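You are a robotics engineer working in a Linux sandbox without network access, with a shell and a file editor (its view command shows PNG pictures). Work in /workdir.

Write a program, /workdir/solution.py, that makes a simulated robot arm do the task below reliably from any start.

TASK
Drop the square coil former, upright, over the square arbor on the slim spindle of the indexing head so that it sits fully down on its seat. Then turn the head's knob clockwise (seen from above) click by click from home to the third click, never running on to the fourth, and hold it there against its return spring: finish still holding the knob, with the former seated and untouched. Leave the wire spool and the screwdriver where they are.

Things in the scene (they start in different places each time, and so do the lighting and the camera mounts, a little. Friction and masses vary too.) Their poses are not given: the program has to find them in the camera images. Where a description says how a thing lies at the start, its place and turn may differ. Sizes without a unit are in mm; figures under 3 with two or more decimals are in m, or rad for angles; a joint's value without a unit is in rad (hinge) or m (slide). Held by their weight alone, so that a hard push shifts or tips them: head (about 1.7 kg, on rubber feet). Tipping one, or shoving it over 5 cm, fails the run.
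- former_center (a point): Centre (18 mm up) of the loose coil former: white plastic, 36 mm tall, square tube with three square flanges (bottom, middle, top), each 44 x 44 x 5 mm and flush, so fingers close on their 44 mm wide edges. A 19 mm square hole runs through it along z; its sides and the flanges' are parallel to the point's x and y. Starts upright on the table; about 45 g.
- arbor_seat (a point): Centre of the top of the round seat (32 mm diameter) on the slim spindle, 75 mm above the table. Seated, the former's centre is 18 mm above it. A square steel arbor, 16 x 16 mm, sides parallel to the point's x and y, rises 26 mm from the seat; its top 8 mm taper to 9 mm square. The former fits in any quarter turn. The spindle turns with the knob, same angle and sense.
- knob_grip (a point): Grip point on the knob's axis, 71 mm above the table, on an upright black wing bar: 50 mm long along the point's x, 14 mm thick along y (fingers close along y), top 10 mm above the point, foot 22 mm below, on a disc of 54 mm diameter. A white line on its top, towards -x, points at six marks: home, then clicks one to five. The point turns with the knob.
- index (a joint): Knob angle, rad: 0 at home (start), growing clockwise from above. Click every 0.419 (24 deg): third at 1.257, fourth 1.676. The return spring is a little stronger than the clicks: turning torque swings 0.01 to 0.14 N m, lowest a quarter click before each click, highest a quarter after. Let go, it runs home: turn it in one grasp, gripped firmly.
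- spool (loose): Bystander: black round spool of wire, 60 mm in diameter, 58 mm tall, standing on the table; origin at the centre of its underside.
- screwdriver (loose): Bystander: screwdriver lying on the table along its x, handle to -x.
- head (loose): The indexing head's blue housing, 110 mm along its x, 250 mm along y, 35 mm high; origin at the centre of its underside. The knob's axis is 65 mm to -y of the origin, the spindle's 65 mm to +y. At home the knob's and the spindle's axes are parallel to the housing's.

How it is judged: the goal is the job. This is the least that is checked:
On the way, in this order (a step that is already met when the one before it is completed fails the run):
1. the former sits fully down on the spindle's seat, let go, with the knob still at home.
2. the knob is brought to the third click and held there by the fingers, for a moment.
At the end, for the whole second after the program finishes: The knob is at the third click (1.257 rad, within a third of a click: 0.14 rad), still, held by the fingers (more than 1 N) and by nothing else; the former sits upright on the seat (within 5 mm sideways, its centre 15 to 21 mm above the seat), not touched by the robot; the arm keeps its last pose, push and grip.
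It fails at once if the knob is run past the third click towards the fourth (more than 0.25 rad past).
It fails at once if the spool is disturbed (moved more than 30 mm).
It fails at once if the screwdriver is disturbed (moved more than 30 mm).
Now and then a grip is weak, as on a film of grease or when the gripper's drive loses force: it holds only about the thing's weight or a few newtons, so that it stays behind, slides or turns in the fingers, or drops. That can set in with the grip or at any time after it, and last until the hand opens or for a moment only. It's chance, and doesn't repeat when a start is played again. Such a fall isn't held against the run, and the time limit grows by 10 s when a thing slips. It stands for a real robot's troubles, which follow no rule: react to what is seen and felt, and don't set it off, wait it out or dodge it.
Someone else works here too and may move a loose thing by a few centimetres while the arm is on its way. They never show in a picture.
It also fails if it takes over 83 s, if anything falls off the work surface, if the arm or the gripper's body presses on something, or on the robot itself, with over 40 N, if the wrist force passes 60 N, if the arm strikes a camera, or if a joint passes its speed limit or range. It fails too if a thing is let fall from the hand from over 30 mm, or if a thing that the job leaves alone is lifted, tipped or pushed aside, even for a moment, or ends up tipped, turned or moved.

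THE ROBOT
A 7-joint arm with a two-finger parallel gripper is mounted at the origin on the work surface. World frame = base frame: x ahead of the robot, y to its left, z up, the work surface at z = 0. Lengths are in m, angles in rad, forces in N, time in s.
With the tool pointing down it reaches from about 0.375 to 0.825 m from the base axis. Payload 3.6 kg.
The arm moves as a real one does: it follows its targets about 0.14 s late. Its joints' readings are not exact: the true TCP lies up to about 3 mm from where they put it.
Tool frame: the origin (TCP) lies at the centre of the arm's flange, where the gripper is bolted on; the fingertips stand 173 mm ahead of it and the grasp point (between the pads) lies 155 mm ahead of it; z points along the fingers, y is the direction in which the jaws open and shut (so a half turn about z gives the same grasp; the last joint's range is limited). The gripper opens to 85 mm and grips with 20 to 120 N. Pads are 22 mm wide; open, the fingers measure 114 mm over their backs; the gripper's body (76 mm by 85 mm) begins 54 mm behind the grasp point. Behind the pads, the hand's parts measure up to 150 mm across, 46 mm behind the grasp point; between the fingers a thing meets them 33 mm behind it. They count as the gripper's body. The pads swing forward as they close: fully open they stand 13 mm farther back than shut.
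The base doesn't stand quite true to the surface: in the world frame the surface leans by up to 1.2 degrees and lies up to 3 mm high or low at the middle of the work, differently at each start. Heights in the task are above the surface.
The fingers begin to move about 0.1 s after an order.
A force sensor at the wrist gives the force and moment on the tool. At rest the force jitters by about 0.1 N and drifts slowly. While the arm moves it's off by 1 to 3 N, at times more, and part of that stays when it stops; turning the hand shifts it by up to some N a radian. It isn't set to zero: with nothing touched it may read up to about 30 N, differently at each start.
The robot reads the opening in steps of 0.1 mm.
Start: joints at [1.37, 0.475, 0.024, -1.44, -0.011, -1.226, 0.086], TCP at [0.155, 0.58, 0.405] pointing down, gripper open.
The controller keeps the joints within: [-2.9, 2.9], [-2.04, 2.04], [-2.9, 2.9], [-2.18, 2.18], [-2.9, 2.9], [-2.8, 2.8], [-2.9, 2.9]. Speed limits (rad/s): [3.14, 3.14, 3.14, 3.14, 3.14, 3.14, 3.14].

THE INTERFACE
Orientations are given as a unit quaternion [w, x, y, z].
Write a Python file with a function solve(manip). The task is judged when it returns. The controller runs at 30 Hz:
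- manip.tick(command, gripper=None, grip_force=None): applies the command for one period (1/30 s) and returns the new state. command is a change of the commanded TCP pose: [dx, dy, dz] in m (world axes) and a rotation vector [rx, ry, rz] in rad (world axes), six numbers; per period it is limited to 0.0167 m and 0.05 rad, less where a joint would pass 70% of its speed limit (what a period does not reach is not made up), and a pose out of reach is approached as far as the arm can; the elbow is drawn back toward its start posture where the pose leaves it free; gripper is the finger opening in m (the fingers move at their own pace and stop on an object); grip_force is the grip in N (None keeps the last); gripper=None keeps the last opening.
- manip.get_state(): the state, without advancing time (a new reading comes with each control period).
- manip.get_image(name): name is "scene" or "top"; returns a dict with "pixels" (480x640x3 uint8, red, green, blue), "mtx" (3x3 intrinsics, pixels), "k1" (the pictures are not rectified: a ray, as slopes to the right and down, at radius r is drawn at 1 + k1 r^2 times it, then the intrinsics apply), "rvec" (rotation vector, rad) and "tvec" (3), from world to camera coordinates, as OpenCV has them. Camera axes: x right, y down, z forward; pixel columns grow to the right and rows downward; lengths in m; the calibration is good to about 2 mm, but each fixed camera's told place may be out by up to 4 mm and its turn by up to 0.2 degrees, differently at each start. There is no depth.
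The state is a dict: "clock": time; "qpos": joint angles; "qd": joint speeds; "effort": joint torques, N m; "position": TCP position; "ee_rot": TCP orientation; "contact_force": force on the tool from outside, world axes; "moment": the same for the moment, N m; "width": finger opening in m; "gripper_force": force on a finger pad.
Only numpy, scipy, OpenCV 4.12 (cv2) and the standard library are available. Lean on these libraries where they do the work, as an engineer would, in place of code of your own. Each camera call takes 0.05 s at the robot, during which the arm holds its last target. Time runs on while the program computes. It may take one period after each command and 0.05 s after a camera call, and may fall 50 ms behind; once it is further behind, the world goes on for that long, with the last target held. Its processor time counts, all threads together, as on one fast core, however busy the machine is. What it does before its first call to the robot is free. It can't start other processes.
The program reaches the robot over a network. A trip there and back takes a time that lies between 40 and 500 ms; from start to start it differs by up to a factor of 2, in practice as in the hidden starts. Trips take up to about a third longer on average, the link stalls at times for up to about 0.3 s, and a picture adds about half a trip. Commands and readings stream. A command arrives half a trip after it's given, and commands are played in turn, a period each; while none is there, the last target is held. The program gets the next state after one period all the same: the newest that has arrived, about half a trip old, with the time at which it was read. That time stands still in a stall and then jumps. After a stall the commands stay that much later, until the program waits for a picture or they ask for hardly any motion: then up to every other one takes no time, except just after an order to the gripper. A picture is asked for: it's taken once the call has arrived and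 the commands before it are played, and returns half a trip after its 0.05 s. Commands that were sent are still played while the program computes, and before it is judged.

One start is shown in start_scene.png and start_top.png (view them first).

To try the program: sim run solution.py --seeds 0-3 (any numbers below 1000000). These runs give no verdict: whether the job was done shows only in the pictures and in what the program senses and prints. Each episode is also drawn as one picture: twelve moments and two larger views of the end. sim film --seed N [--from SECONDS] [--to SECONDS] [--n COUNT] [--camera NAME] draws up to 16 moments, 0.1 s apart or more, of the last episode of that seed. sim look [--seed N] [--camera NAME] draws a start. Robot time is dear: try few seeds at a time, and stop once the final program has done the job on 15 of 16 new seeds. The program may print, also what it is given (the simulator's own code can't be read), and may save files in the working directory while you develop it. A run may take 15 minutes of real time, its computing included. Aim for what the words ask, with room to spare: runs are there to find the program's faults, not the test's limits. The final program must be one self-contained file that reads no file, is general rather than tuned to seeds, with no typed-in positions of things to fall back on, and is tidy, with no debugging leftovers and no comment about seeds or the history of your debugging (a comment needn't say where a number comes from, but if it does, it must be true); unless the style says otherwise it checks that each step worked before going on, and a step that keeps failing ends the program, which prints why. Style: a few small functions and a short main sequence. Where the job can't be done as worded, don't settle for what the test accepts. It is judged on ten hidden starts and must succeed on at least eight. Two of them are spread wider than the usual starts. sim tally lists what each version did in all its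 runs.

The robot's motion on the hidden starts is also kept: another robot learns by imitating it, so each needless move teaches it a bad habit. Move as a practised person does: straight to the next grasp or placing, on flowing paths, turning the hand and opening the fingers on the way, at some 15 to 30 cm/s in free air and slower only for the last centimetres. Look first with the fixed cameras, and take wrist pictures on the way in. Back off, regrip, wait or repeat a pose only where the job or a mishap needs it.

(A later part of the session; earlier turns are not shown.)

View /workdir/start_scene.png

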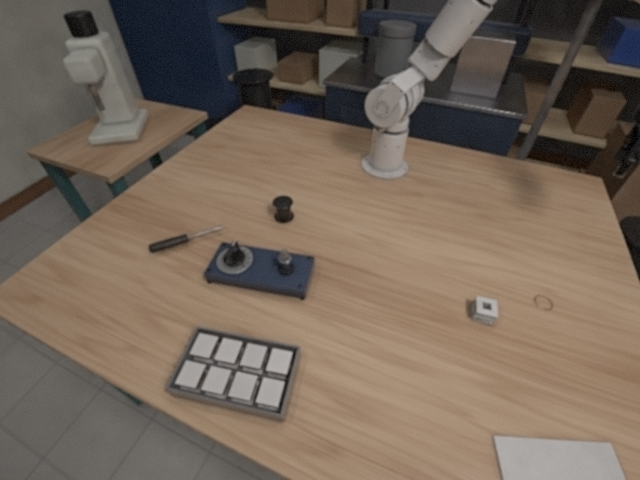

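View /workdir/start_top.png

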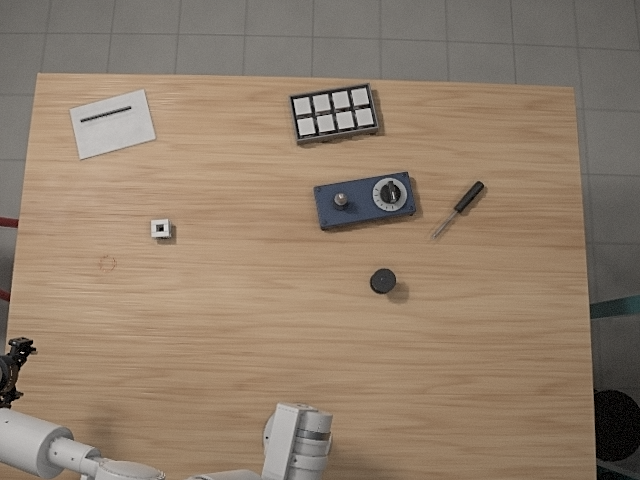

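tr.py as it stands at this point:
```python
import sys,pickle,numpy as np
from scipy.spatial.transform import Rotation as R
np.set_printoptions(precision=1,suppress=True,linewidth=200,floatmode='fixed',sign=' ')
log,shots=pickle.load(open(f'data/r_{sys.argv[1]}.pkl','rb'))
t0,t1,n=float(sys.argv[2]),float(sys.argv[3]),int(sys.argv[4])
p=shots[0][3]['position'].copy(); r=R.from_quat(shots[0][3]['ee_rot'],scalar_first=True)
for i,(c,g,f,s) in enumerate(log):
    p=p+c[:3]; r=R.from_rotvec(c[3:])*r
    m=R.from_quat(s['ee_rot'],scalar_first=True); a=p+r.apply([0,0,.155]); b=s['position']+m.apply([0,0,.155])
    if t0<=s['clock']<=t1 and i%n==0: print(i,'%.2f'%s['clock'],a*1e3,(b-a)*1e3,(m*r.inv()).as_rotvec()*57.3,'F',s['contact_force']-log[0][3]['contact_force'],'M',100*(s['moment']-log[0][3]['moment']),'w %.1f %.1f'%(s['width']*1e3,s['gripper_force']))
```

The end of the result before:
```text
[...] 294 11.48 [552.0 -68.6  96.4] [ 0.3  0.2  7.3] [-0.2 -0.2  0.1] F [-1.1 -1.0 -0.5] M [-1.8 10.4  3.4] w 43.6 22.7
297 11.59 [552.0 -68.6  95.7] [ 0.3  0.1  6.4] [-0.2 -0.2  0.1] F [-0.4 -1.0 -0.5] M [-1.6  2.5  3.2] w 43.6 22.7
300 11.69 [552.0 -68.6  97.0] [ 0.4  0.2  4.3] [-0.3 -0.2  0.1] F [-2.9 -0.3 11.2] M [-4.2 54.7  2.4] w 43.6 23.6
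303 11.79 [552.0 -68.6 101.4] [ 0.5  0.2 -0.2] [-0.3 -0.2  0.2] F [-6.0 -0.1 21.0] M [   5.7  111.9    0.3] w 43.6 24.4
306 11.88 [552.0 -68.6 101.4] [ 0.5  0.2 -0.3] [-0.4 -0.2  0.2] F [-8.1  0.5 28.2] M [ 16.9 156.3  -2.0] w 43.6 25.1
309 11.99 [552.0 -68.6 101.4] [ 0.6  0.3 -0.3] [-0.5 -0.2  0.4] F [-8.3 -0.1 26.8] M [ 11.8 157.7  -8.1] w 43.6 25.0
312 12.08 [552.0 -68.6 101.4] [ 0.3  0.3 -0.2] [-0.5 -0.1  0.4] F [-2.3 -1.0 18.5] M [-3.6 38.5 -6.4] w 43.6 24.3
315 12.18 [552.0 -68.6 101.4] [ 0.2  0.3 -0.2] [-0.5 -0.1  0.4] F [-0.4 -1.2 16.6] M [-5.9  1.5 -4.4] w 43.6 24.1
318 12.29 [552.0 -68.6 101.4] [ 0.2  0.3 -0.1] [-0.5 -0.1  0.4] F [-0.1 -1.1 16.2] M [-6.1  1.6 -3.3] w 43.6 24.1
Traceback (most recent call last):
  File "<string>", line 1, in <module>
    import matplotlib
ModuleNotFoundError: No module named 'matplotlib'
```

View /workdir/pics/part_0_2.png

```bash
cd /workdir; python3 tr.py 22971 0 8.3 6; python3 tr.py 199222 15.5 20 4;  python3 tr.py 149345 14.6 20 4; python3 -c "
import pickle
for k in (22971,199222,149345,95180):
  log,shots=pickle.load(open(f'data/r_{k}.pkl','rb'))
  for s in shots: print(k,s[2],s[3]['clock'],s[3]['position'], log[max(s[2]-1,0)][3]['clock'],[round(l[3]['clock'],2) for l in log[s[2]:s[2]+3]])
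"; sim tally
```

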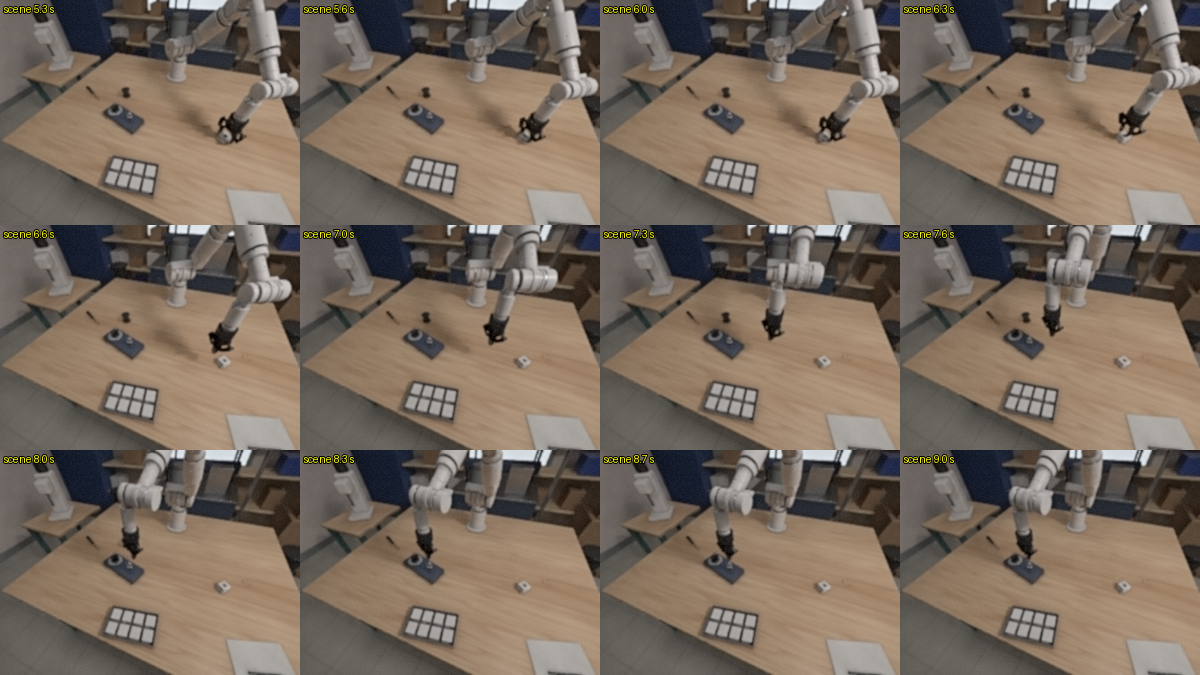

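```text
0 0.72 [ 150.7  579.2  245.8] [-0.3  0.2  0.0] [-0.0  0.0  0.1] F [ 0.0  0.0  0.0] M [ 0.0  0.0  0.0] w 85.5 0.0
6 0.91 [ 158.8  570.6  244.0] [-8.3  8.8  1.8] [ 0.0  0.0  2.8] F [ 0.1  0.2  0.2] M [ 0.1 -0.8 -0.0] w 85.5 0.0
12 1.12 [ 177.5  550.6  239.7] [-20.8  25.5   6.1] [ 0.1 -0.2  7.6] F [-0.2  0.4  0.2] M [ 1.9  1.1 -0.3] w 75.1 0.0
18 1.32 [ 204.8  521.5  233.3] [-31.4  38.3  11.0] [ 0.2 -0.3 11.6] F [-0.1  0.5  1.0] M [ 1.9  2.1 -1.4] w 75.1 0.0
24 1.52 [ 238.7  485.4  225.0] [-40.6  48.7  14.4] [ 0.2 -0.3 14.9] F [-0.5 -0.0  0.8] M [ 2.0  2.7 -2.5] w 75.1 0.0
30 1.73 [ 277.1  444.4  215.1] [-48.5  57.3  17.2] [ 0.1 -0.4 17.6] F [-2.3 -0.4  0.3] M [ 4.1  4.5 -4.1] w 75.1 0.0
36 1.93 [ 318.1  400.7  203.7] [-53.3  62.4  19.6] [ 0.0 -0.4 19.4] F [-0.8 -0.5  0.9] M [ 3.9  4.7 -5.5] w 75.1 0.0
42 2.12 [ 359.6  356.4  191.0] [-54.8  63.9  22.1] [-0.0 -0.4 20.0] F [-2.9  1.2  0.5] M [ 6.0  5.2 -6.2] w 75.1 0.0
48 2.31 [ 399.6  313.8  177.2] [-57.2  65.5  27.3] [ 0.0 -0.4 20.7] F [-1.7 -0.0  1.5] M [ 7.3  5.2 -6.8] w 75.1 0.0
54 2.52 [ 435.9  275.1  162.4] [-51.6  58.4  28.4] [-0.1 -0.3 18.8] F [-3.8  0.6  2.1] M [ 9.2  4.5 -5.8] w 75.1 0.0
60 2.73 [ 466.4  242.6  146.6] [-44.4  46.7  27.7] [-0.3  0.0 15.9] F [-3.8 -1.1  0.9] M [ 9.4  6.3 -4.4] w 75.1 0.0
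66 2.92 [ 488.6  218.9  130.0] [-34.0  34.6  28.9] [-0.4  0.1 12.6] F [-4.8  0.9  1.0] M [12.7  2.3 -2.2] w 75.1 0.0
72 3.12 [ 499.2  207.6  113.8] [-18.5  17.5  29.0] [-0.4  0.1  8.3] F [-4.2  1.1  1.1] M [ 14.5   1.5   0.0] w 75.1 0.0
78 3.33 [ 500.1  206.6  107.6] [-1.2 -3.9 19.0] [-0.5 -0.0  2.6] F [-4.1  0.7  0.1] M [ 3.5 -3.5  0.8] w 75.1 0.0
84 3.78 [ 500.1  206.6  103.1] [ 3.6  1.0  8.7] [-0.4 -0.2  0.0] F [-4.4  2.4  0.3] M [ 15.9   1.4   1.1] w 75.1 0.0
90 3.99 [ 500.1  206.6   83.7] [  3.7   0.1  25.8] [-0.4 -0.1 -0.1] F [-5.0  2.3  0.6] M [ 15.7   1.3   0.9] w 75.1 0.0
96 4.17 [ 500.1  206.6   57.9] [ 4.4 -1.3 39.5] [-0.4 -0.2 -0.2] F [-4.4  2.1  0.9] M [ 15.9   1.3   1.4] w 75.1 0.0
102 4.39 [ 500.1  206.6   35.3] [ 4.4 -2.0 35.9] [-0.4 -0.1 -0.3] F [-4.7  2.1  1.4] M [ 15.4   1.5   1.2] w 75.1 0.0
108 4.58 [ 500.1  206.6   25.6] [ 4.3 -2.1 22.1] [-0.5 -0.1 -0.3] F [-4.2  1.8  0.9] M [ 15.9   1.3   1.7] w 75.1 0.0
114 4.79 [ 500.1  206.6   25.6] [ 4.2 -2.1  6.5] [-0.5 -0.1 -0.3] F [-4.7  2.2  0.4] M [ 16.4   1.4   1.7] w 75.1 0.0
120 5.00 [ 500.1  206.6   25.6] [ 4.1 -2.1  3.4] [-0.5 -0.1 -0.3] F [-4.7  1.8  0.7] M [ 16.4   1.3   1.1] w 68.0 0.0
126 5.18 [ 500.1  206.6   25.6] [ 4.1 -2.3  2.0] [-0.6 -0.0 -0.2] F [-4.1  2.2  1.9] M [14.6 -0.9  1.5] w 43.6 22.5
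132 5.38 [ 500.2  206.5   31.4] [ 3.5 -2.2 -3.3] [-0.5  0.0 -1.7] F [-4.6  2.1 -0.1] M [ 16.2   1.2   2.1] w 43.5 22.8
138 5.58 [ 502.3  204.1   57.9] [  2.0   0.5 -27.3] [-0.5 -0.1 -7.9] F [-4.2  2.4 -0.7] M [16.8 -0.6  0.8] w 43.5 22.8
144 5.79 [ 512.8  192.0   96.5] [ -8.6  11.0 -47.4] [ -0.5  -0.1 -13.6] F [-4.5  2.5 -1.1] M [ 18.0   1.9   0.3] w 43.5 22.8
150 5.99 [ 535.9  165.4  131.4] [-26.2  30.0 -48.6] [ -0.4  -0.0 -17.0] F [-6.0  0.9 -0.2] M [16.7  4.9 -1.4] w 43.5 22.8
156 6.19 [ 566.2  130.4  151.2] [-38.0  44.9 -31.0] [ -0.3  -0.2 -17.8] F [-4.4  2.7  0.2] M [15.5  7.6 -3.4] w 43.5 22.8
162 6.38 [ 594.7   97.7  156.4] [-40.7  48.6 -11.6] [ -0.3  -0.2 -17.2] F [-4.9  1.4 -0.1] M [12.0  6.0 -5.8] w 43.5 22.8
168 6.60 [ 613.7   75.8  150.6] [-25.7  32.0  10.7] [ -0.1  -0.6 -11.5] F [-3.4  0.2 -0.6] M [ 8.4  5.3 -6.1] w 43.5 22.8
174 6.79 [ 617.1   71.9  143.9] [-6.3  5.1 16.1] [-0.1 -0.6 -5.8] F [-3.0 -0.6 -1.0] M [ 4.8  3.2 -6.1] w 43.5 22.8
180 7.26 [ 617.2   71.9  143.7] [ 4.5  0.1  4.9] [-0.1 -0.5 -0.0] F [-2.8 -0.6 -0.3] M [ 6.6  5.7 -6.8] w 43.5 22.8
186 7.46 [ 619.6   70.7  138.2] [ 2.3  1.7  9.7] [-0.1 -0.5 -0.0] F [-2.7 -0.6  0.3] M [ 6.1  6.6 -7.1] w 43.5 22.8
192 7.67 [ 620.1   70.5  133.1] [  3.7   0.9  11.2] [-0.1 -0.5 -0.1] F [-2.6 -1.0 -0.0] M [ 7.2  5.7 -6.4] w 43.5 22.8
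198 7.86 [ 620.1   70.5  132.5] [ 5.5 -0.8  6.3] [-0.1 -0.5 -0.2] F [-2.6 -0.3 -0.4] M [ 6.6  5.4 -6.3] w 43.5 22.8
204 8.07 [ 620.1   70.5  130.0] [ 5.9 -1.6  7.3] [-0.1 -0.5 -0.3] F [-2.7 -0.1 -0.0] M [ 6.6  6.5 -7.1] w 43.5 22.8
210 8.26 [ 620.1   70.5  128.0] [ 6.5 -1.0  7.5] [-0.0 -0.6 -0.3] F [-2.8 -0.4 -0.2] M [ 6.6  6.4 -7.2] w 43.5 22.8
412 15.52 [ 548.3 -207.3   76.2] [ 0.9 -0.7 12.0] [-0.3  0.0 -0.1] F [ 2.8 -5.4 -0.0] M [-24.4  17.2   9.1] w 40.0 0.0
416 15.64 [ 548.3 -207.3   76.2] [ 0.8 -0.5  4.2] [-0.3  0.0 -0.1] F [ 4.1 -5.4 -0.4] M [-22.7  15.6   9.6] w 40.0 0.0
420 15.78 [ 548.3 -207.3   76.2] [ 1.1 -0.5  2.0] [-0.3 -0.0 -0.1] F [ 3.6 -4.9 -0.2] M [-23.7  15.8   9.5] w 40.0 0.0
424 15.91 [ 548.3 -207.3   76.2] [ 1.2 -0.3  1.8] [-0.2 -0.0 -0.1] F [ 3.4 -4.7 -0.1] M [-23.1  16.2   9.4] w 24.2 0.0
428 16.05 [ 548.3 -207.3   76.2] [ 1.4 -0.0  1.8] [-0.2 -0.1 -0.1] F [ 2.7 -2.8  5.8] M [ 41.4  18.1  14.1] w 12.7 62.1
432 16.18 [ 548.3 -207.3   76.2] [ 1.4  0.0  1.8] [-0.2 -0.0  1.2] F [ 1.8 -3.9  8.1] M [ 16.7  40.0  15.6] w 12.7 62.3
436 16.31 [ 548.3 -207.3   76.2] [ 1.4  0.0  1.8] [-0.2 -0.0  6.1] F [ 1.3 -3.8  8.6] M [ 22.5  50.6  15.2] w 12.7 62.4
440 16.40 [ 548.3 -207.3   76.2] [ 1.4 -0.0  1.8] [-0.2 -0.0 12.4] F [ 0.9 -3.9  8.6] M [ 20.9  51.6  15.4] w 12.7 62.4
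444 16.57 [ 548.3 -207.3   76.2] [ 1.2 -0.1  1.8] [-0.3 -0.1 14.7] F [ 3.8 -3.5 10.8] M [ 31.8   3.1  20.5] w 12.7 62.8
448 16.71 [ 548.3 -207.3   76.2] [ 1.2 -0.2  1.8] [-0.3 -0.1 14.4] F [ 4.0 -3.4 10.5] M [ 28.0   3.0  21.0] w 12.7 62.7
452 16.85 [ 548.3 -207.3   76.2] [ 1.1 -0.4  1.8] [-0.3 -0.1  9.2] F [ 4.1 -4.7 11.1] M [ 22.3   6.2  14.3] w 12.7 62.7
456 16.98 [ 548.3 -207.3   76.2] [ 1.0 -0.5  1.8] [-0.3 -0.1  8.3] F [ 3.3 -5.3 10.8] M [ 16.4   9.9  15.2] w 12.7 62.7
460 17.12 [ 548.3 -207.3   76.2] [ 0.9 -0.5  1.8] [-0.3 -0.1 11.6] F [ 3.6 -5.2 11.2] M [ 15.3  11.2  18.6] w 12.7 62.7
464 17.24 [ 548.3 -207.3   76.2] [ 0.9 -0.6  1.8] [-0.3 -0.0 15.7] F [ 3.5 -5.8 10.7] M [ 15.0  12.4  22.6] w 12.7 62.7
468 17.38 [ 548.3 -207.3   76.2] [ 0.8 -0.7  1.8] [-0.3 -0.0 15.3] F [ 3.2 -6.5 10.3] M [ 11.8  15.3  25.6] w 12.7 62.7
472 17.51 [ 548.2 -207.3   76.2] [ 0.7 -0.8  1.9] [-0.2  0.0 10.8] F [ 2.7 -6.6 10.3] M [  7.5  21.5  20.7] w 12.7 62.7
476 17.63 [ 548.2 -207.3   76.2] [ 0.5 -0.8  1.9] [-0.2  0.0  8.5] F [ 2.3 -6.3 10.7] M [  6.0  26.4  18.1] w 12.7 62.7
480 17.78 [ 548.2 -207.3   76.2] [ 0.4 -0.9  1.9] [-0.2  0.1 10.4] F [ 1.7 -7.3 11.3] M [  4.6  28.5  22.2] w 12.7 62.7
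484 17.89 [ 548.2 -207.3   76.2] [ 0.4 -0.9  1.9] [-0.2  0.1 15.3] F [ 2.1 -6.6 10.8] M [  4.7  27.6  25.0] w 12.7 62.7
488 18.04 [ 548.2 -207.3   76.2] [ 0.3 -0.9  1.9] [-0.2  0.1 16.1] F [ 1.4 -7.6 11.2] M [  4.8  30.5  29.2] w 12.7 62.7
492 18.18 [ 548.2 -207.3   76.2] [ 0.1 -1.0  1.9] [-0.2  0.1 11.8] F [ 0.5 -8.7 10.7] M [  1.4  35.3  25.3] w 12.7 62.7
496 18.32 [ 548.2 -207.3   76.2] [-0.0 -1.0  1.9] [-0.2  0.1  5.7] F [ 0.5 -8.4 11.6] M [-2.3 38.1 20.5] w 12.7 62.7
500 18.45 [ 548.2 -207.3   76.2] [-0.1 -1.0  1.9] [-0.2  0.2  1.6] F [-0.3 -8.6 11.8] M [-3.1 40.2 23.1] w 12.7 62.7
504 18.58 [ 548.2 -207.3   76.2] [-0.1 -1.0  1.8] [-0.1  0.2  0.1] F [-1.1 -8.2 16.6] M [  4.4  58.5  25.3] w 12.7 63.3
508 18.71 [ 548.2 -207.3   76.2] [ 0.0 -1.0  1.7] [-0.2  0.3 -0.0] F [-5.6 -5.2 26.7] M [  62.5  144.1   25.4] w 12.7 64.7
512 18.85 [ 548.2 -207.3   76.2] [ 0.1 -1.0  1.7] [-0.2  0.4 -0.0] F [-6.2 -5.6 25.3] M [  59.8  151.4   25.1] w 12.7 64.7
376 14.61 [ 562.3 -198.6   75.9] [-0.2 -0.9  8.1] [-0.3 -0.1 -0.0] F [-0.2 -1.4 -0.3] M [-2.2  1.6  3.7] w 40.0 0.0
380 14.74 [ 562.3 -198.6   75.9] [-0.2 -0.5  2.7] [-0.3 -0.1 -0.0] F [-0.5 -0.5 -0.2] M [-1.9  1.4  3.5] w 40.0 0.0
384 14.88 [ 562.3 -198.6   75.9] [-0.0 -0.3  2.0] [-0.3 -0.1  0.0] F [-0.2 -1.0 -0.2] M [-1.4  0.9  3.8] w 31.7 0.0
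388 15.01 [ 562.3 -198.6   75.9] [-0.0  0.2  2.0] [-0.2 -0.1  0.1] F [ 0.4  0.2  5.1] M [ 34.9   7.7   9.5] w 12.6 62.2
392 15.14 [ 562.3 -198.6   75.9] [-0.0  0.2  1.9] [-0.2 -0.1  0.7] F [-0.1  0.1  7.0] M [26.8 -2.1  9.3] w 12.6 62.1
396 15.26 [ 562.2 -198.6   75.9] [-0.0  0.3  1.9] [-0.2 -0.1  4.8] F [-0.1 -0.0  7.5] M [29.0 -3.4  8.5] w 12.6 62.2
400 15.42 [ 562.2 -198.6   75.9] [-0.0  0.3  1.9] [-0.2 -0.0 11.1] F [ 0.1  0.1  7.8] M [26.5 -3.6  9.5] w 12.6 62.2
404 15.54 [ 562.2 -198.6   75.9] [-0.1  0.2  1.9] [-0.3 -0.1 16.0] F [ 1.0  1.0  8.6] M [ 52.6 -12.2  12.5] w 12.6 62.3
408 15.68 [ 562.2 -198.6   75.9] [-0.1  0.0  1.9] [-0.3 -0.2 15.8] F [  1.6   1.2  10.1] M [ 56.5 -20.3  16.3] w 12.6 62.6
412 15.80 [ 562.2 -198.6   75.9] [-0.2 -0.1  1.9] [-0.3 -0.2 11.8] F [ 1.7  0.5  9.5] M [ 51.0 -27.9  11.7] w 12.6 62.5
416 15.93 [ 562.2 -198.6   75.9] [-0.2 -0.3  1.9] [-0.3 -0.2  9.0] F [ 1.6 -0.2 10.0] M [ 47.9 -32.1   7.9] w 12.6 62.5
420 16.07 [ 562.2 -198.6   75.9] [-0.2 -0.4  2.0] [-0.3 -0.1 10.9] F [ 1.0 -0.1  8.7] M [ 45.9 -33.0  10.5] w 12.6 62.5
424 16.21 [ 562.2 -198.6   75.9] [-0.2 -0.5  2.0] [-0.3 -0.1 15.4] F [ 2.1 -0.4  9.4] M [ 47.7 -37.5  14.3] w 12.6 62.5
428 16.34 [ 562.2 -198.6   75.9] [-0.3 -0.6  2.0] [-0.3 -0.1 16.7] F [ 1.9 -0.8  8.9] M [ 45.2 -41.2  19.1] w 12.6 62.5
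432 16.47 [ 562.2 -198.6   75.9] [-0.4 -0.7  2.0] [-0.3 -0.1 13.3] F [ 1.5 -1.0  9.1] M [ 41.7 -44.2  16.7] w 12.6 62.5
436 16.61 [ 562.2 -198.6   75.9] [-0.5 -0.9  2.0] [-0.3 -0.1  8.9] F [ 1.5 -1.2  9.9] M [ 39.0 -45.6  10.5] w 12.6 62.5
440 16.74 [ 562.2 -198.6   75.9] [-0.5 -1.0  2.0] [-0.4 -0.0  9.9] F [ 1.6 -2.1  9.4] M [ 35.5 -45.9  12.2] w 12.6 62.5
444 16.86 [ 562.2 -198.6   75.9] [-0.6 -1.0  2.0] [-0.3 -0.0 14.7] F [ 1.4 -1.4  8.9] M [ 36.6 -48.1  14.9] w 12.6 62.5
448 17.01 [ 562.2 -198.6   75.9] [-0.7 -1.1  2.0] [-0.3 -0.0 16.7] F [ 1.6 -1.6  9.4] M [ 35.1 -50.4  20.5] w 12.6 62.5
452 17.14 [ 562.2 -198.6   75.9] [-0.8 -1.2  2.0] [-0.3  0.0 14.3] F [ 1.4 -1.4  8.3] M [ 32.4 -50.9  19.9] w 12.6 62.5
456 17.25 [ 562.2 -198.6   75.9] [-0.9 -1.3  2.0] [-0.3  0.0  9.2] F [ 1.0 -2.8  8.7] M [ 29.7 -50.6  13.5] w 12.6 62.6
460 17.39 [ 562.2 -198.6   75.9] [-1.0 -1.4  2.0] [-0.3  0.0  3.4] F [ 0.5 -2.7  9.5] M [ 27.2 -48.4  12.9] w 12.6 62.6
464 17.54 [ 562.2 -198.6   75.9] [-1.1 -1.4  2.0] [-0.3  0.0  0.6] F [-0.4 -3.2 10.0] M [ 14.5 -33.5  16.6] w 12.6 62.6
468 17.67 [ 562.2 -198.6   75.9] [-1.0 -1.5  1.8] [-0.3  0.2  0.1] F [-1.1 -1.7 22.9] M [ 49.3 -18.4  16.6] w 12.6 64.5
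472 17.80 [ 562.2 -198.6   75.9] [-0.9 -1.4  1.9] [-0.3  0.3  0.1] F [-1.8 -2.1 20.6] M [ 33.0 -12.9  17.2] w 12.6 64.1
22971 0 0.1833 [0.15137399 0.58033307 0.40083559] 0.725 [0.72, 0.75, 0.79]
22971 0 0.425 [0.15127979 0.58036056 0.40082108] 0.725 [0.72, 0.75, 0.79]
22971 81 3.6583 [0.50456595 0.20668006 0.2676741 ] 3.3833 [3.69, 3.73, 3.77]
22971 180 7.225 [0.62025045 0.07156986 0.30384576] 6.9583 [7.26, 7.29, 7.33]
22971 367 13.7167 [ 0.66105074 -0.05147089  0.27574091] 13.4583 [13.76, 13.79, 13.83]
22971 487 18.025 [ 0.66112765 -0.05920176  0.23467006] 17.7333 []
199222 0 0.225 [0.15417637 0.57924193 0.40305801] 0.8167 [0.82, 0.85, 0.89]
199222 0 0.525 [0.15417885 0.57924435 0.40306246] 0.8167 [0.82, 0.85, 0.89]
199222 64 3.225 [0.54313972 0.43142874 0.27318735] 2.9167 [3.26, 3.29, 3.33]
199222 194 7.8583 [ 0.5936971  -0.08150637  0.30275409] 7.5583 [7.88, 7.92, 7.95]
199222 392 14.8167 [ 0.55107708 -0.20370675  0.2745824 ] 14.4583 [14.85, 14.87, 14.89]
199222 514 19.2417 [ 0.54952948 -0.20781681  0.23288591] 18.8833 []
149345 0 0.2583 [0.15569249 0.57885433 0.40304057] 0.875 [0.88, 0.9, 0.93]
149345 0 0.6083 [0.15564518 0.57887205 0.40304361] 0.875 [0.88, 0.9, 0.93]
149345 61 3.2417 [0.44783272 0.32224989 0.26552785] 2.875 [3.28, 3.32, 3.35]
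149345 185 7.825 [ 0.55401007 -0.06721554  0.3010384 ] 7.3167 [7.86, 7.89, 7.93]
149345 353 13.8083 [ 0.56319225 -0.19332452  0.2735188 ] 13.4 [13.84, 13.87, 13.91]
149345 475 18.25 [ 0.56225984 -0.19934421  0.23274834] 17.875 []
95180 0 0.2417 [0.15524493 0.57995441 0.40433615] 0.875 [0.88, 0.9, 0.95]
95180 0 0.5917 [0.15525226 0.57996038 0.40435331] 0.875 [0.88, 0.9, 0.95]
95180 78 3.825 [0.49429508 0.39237419 0.27107175] 3.45 [3.85, 3.89, 3.93]
95180 210 8.625 [ 0.59360378 -0.12187694  0.29853348] 8.225 [8.65, 8.68, 8.7]
version 1, grab.py: 4 runs, on seeds 0-3; peak wrist force 0 N, highest fall 0 mm, largest shift of a thing to be left alone 0 mm
version 2, dev.py: 2 runs, on seeds 2-3; peak wrist force 43 N, highest fall 0 mm, largest shift of a thing to be left alone 0 mm
version 3, grab.py: 8 runs, on seeds 4-11; peak wrist force 1 N, highest fall 0 mm, largest shift of a thing to be left alone 0 mm
version 4, dev.py: 4 runs, on seeds 0-3; peak wrist force 2 N, highest fall 0 mm, largest shift of a thing to be left alone 0 mm
version 5, dev.py: 4 runs, on seeds 0-3; peak wrist force 33 N, highest fall 1 mm, largest shift of a thing to be left alone 0 mm
The program as it stands hasn't run.
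```

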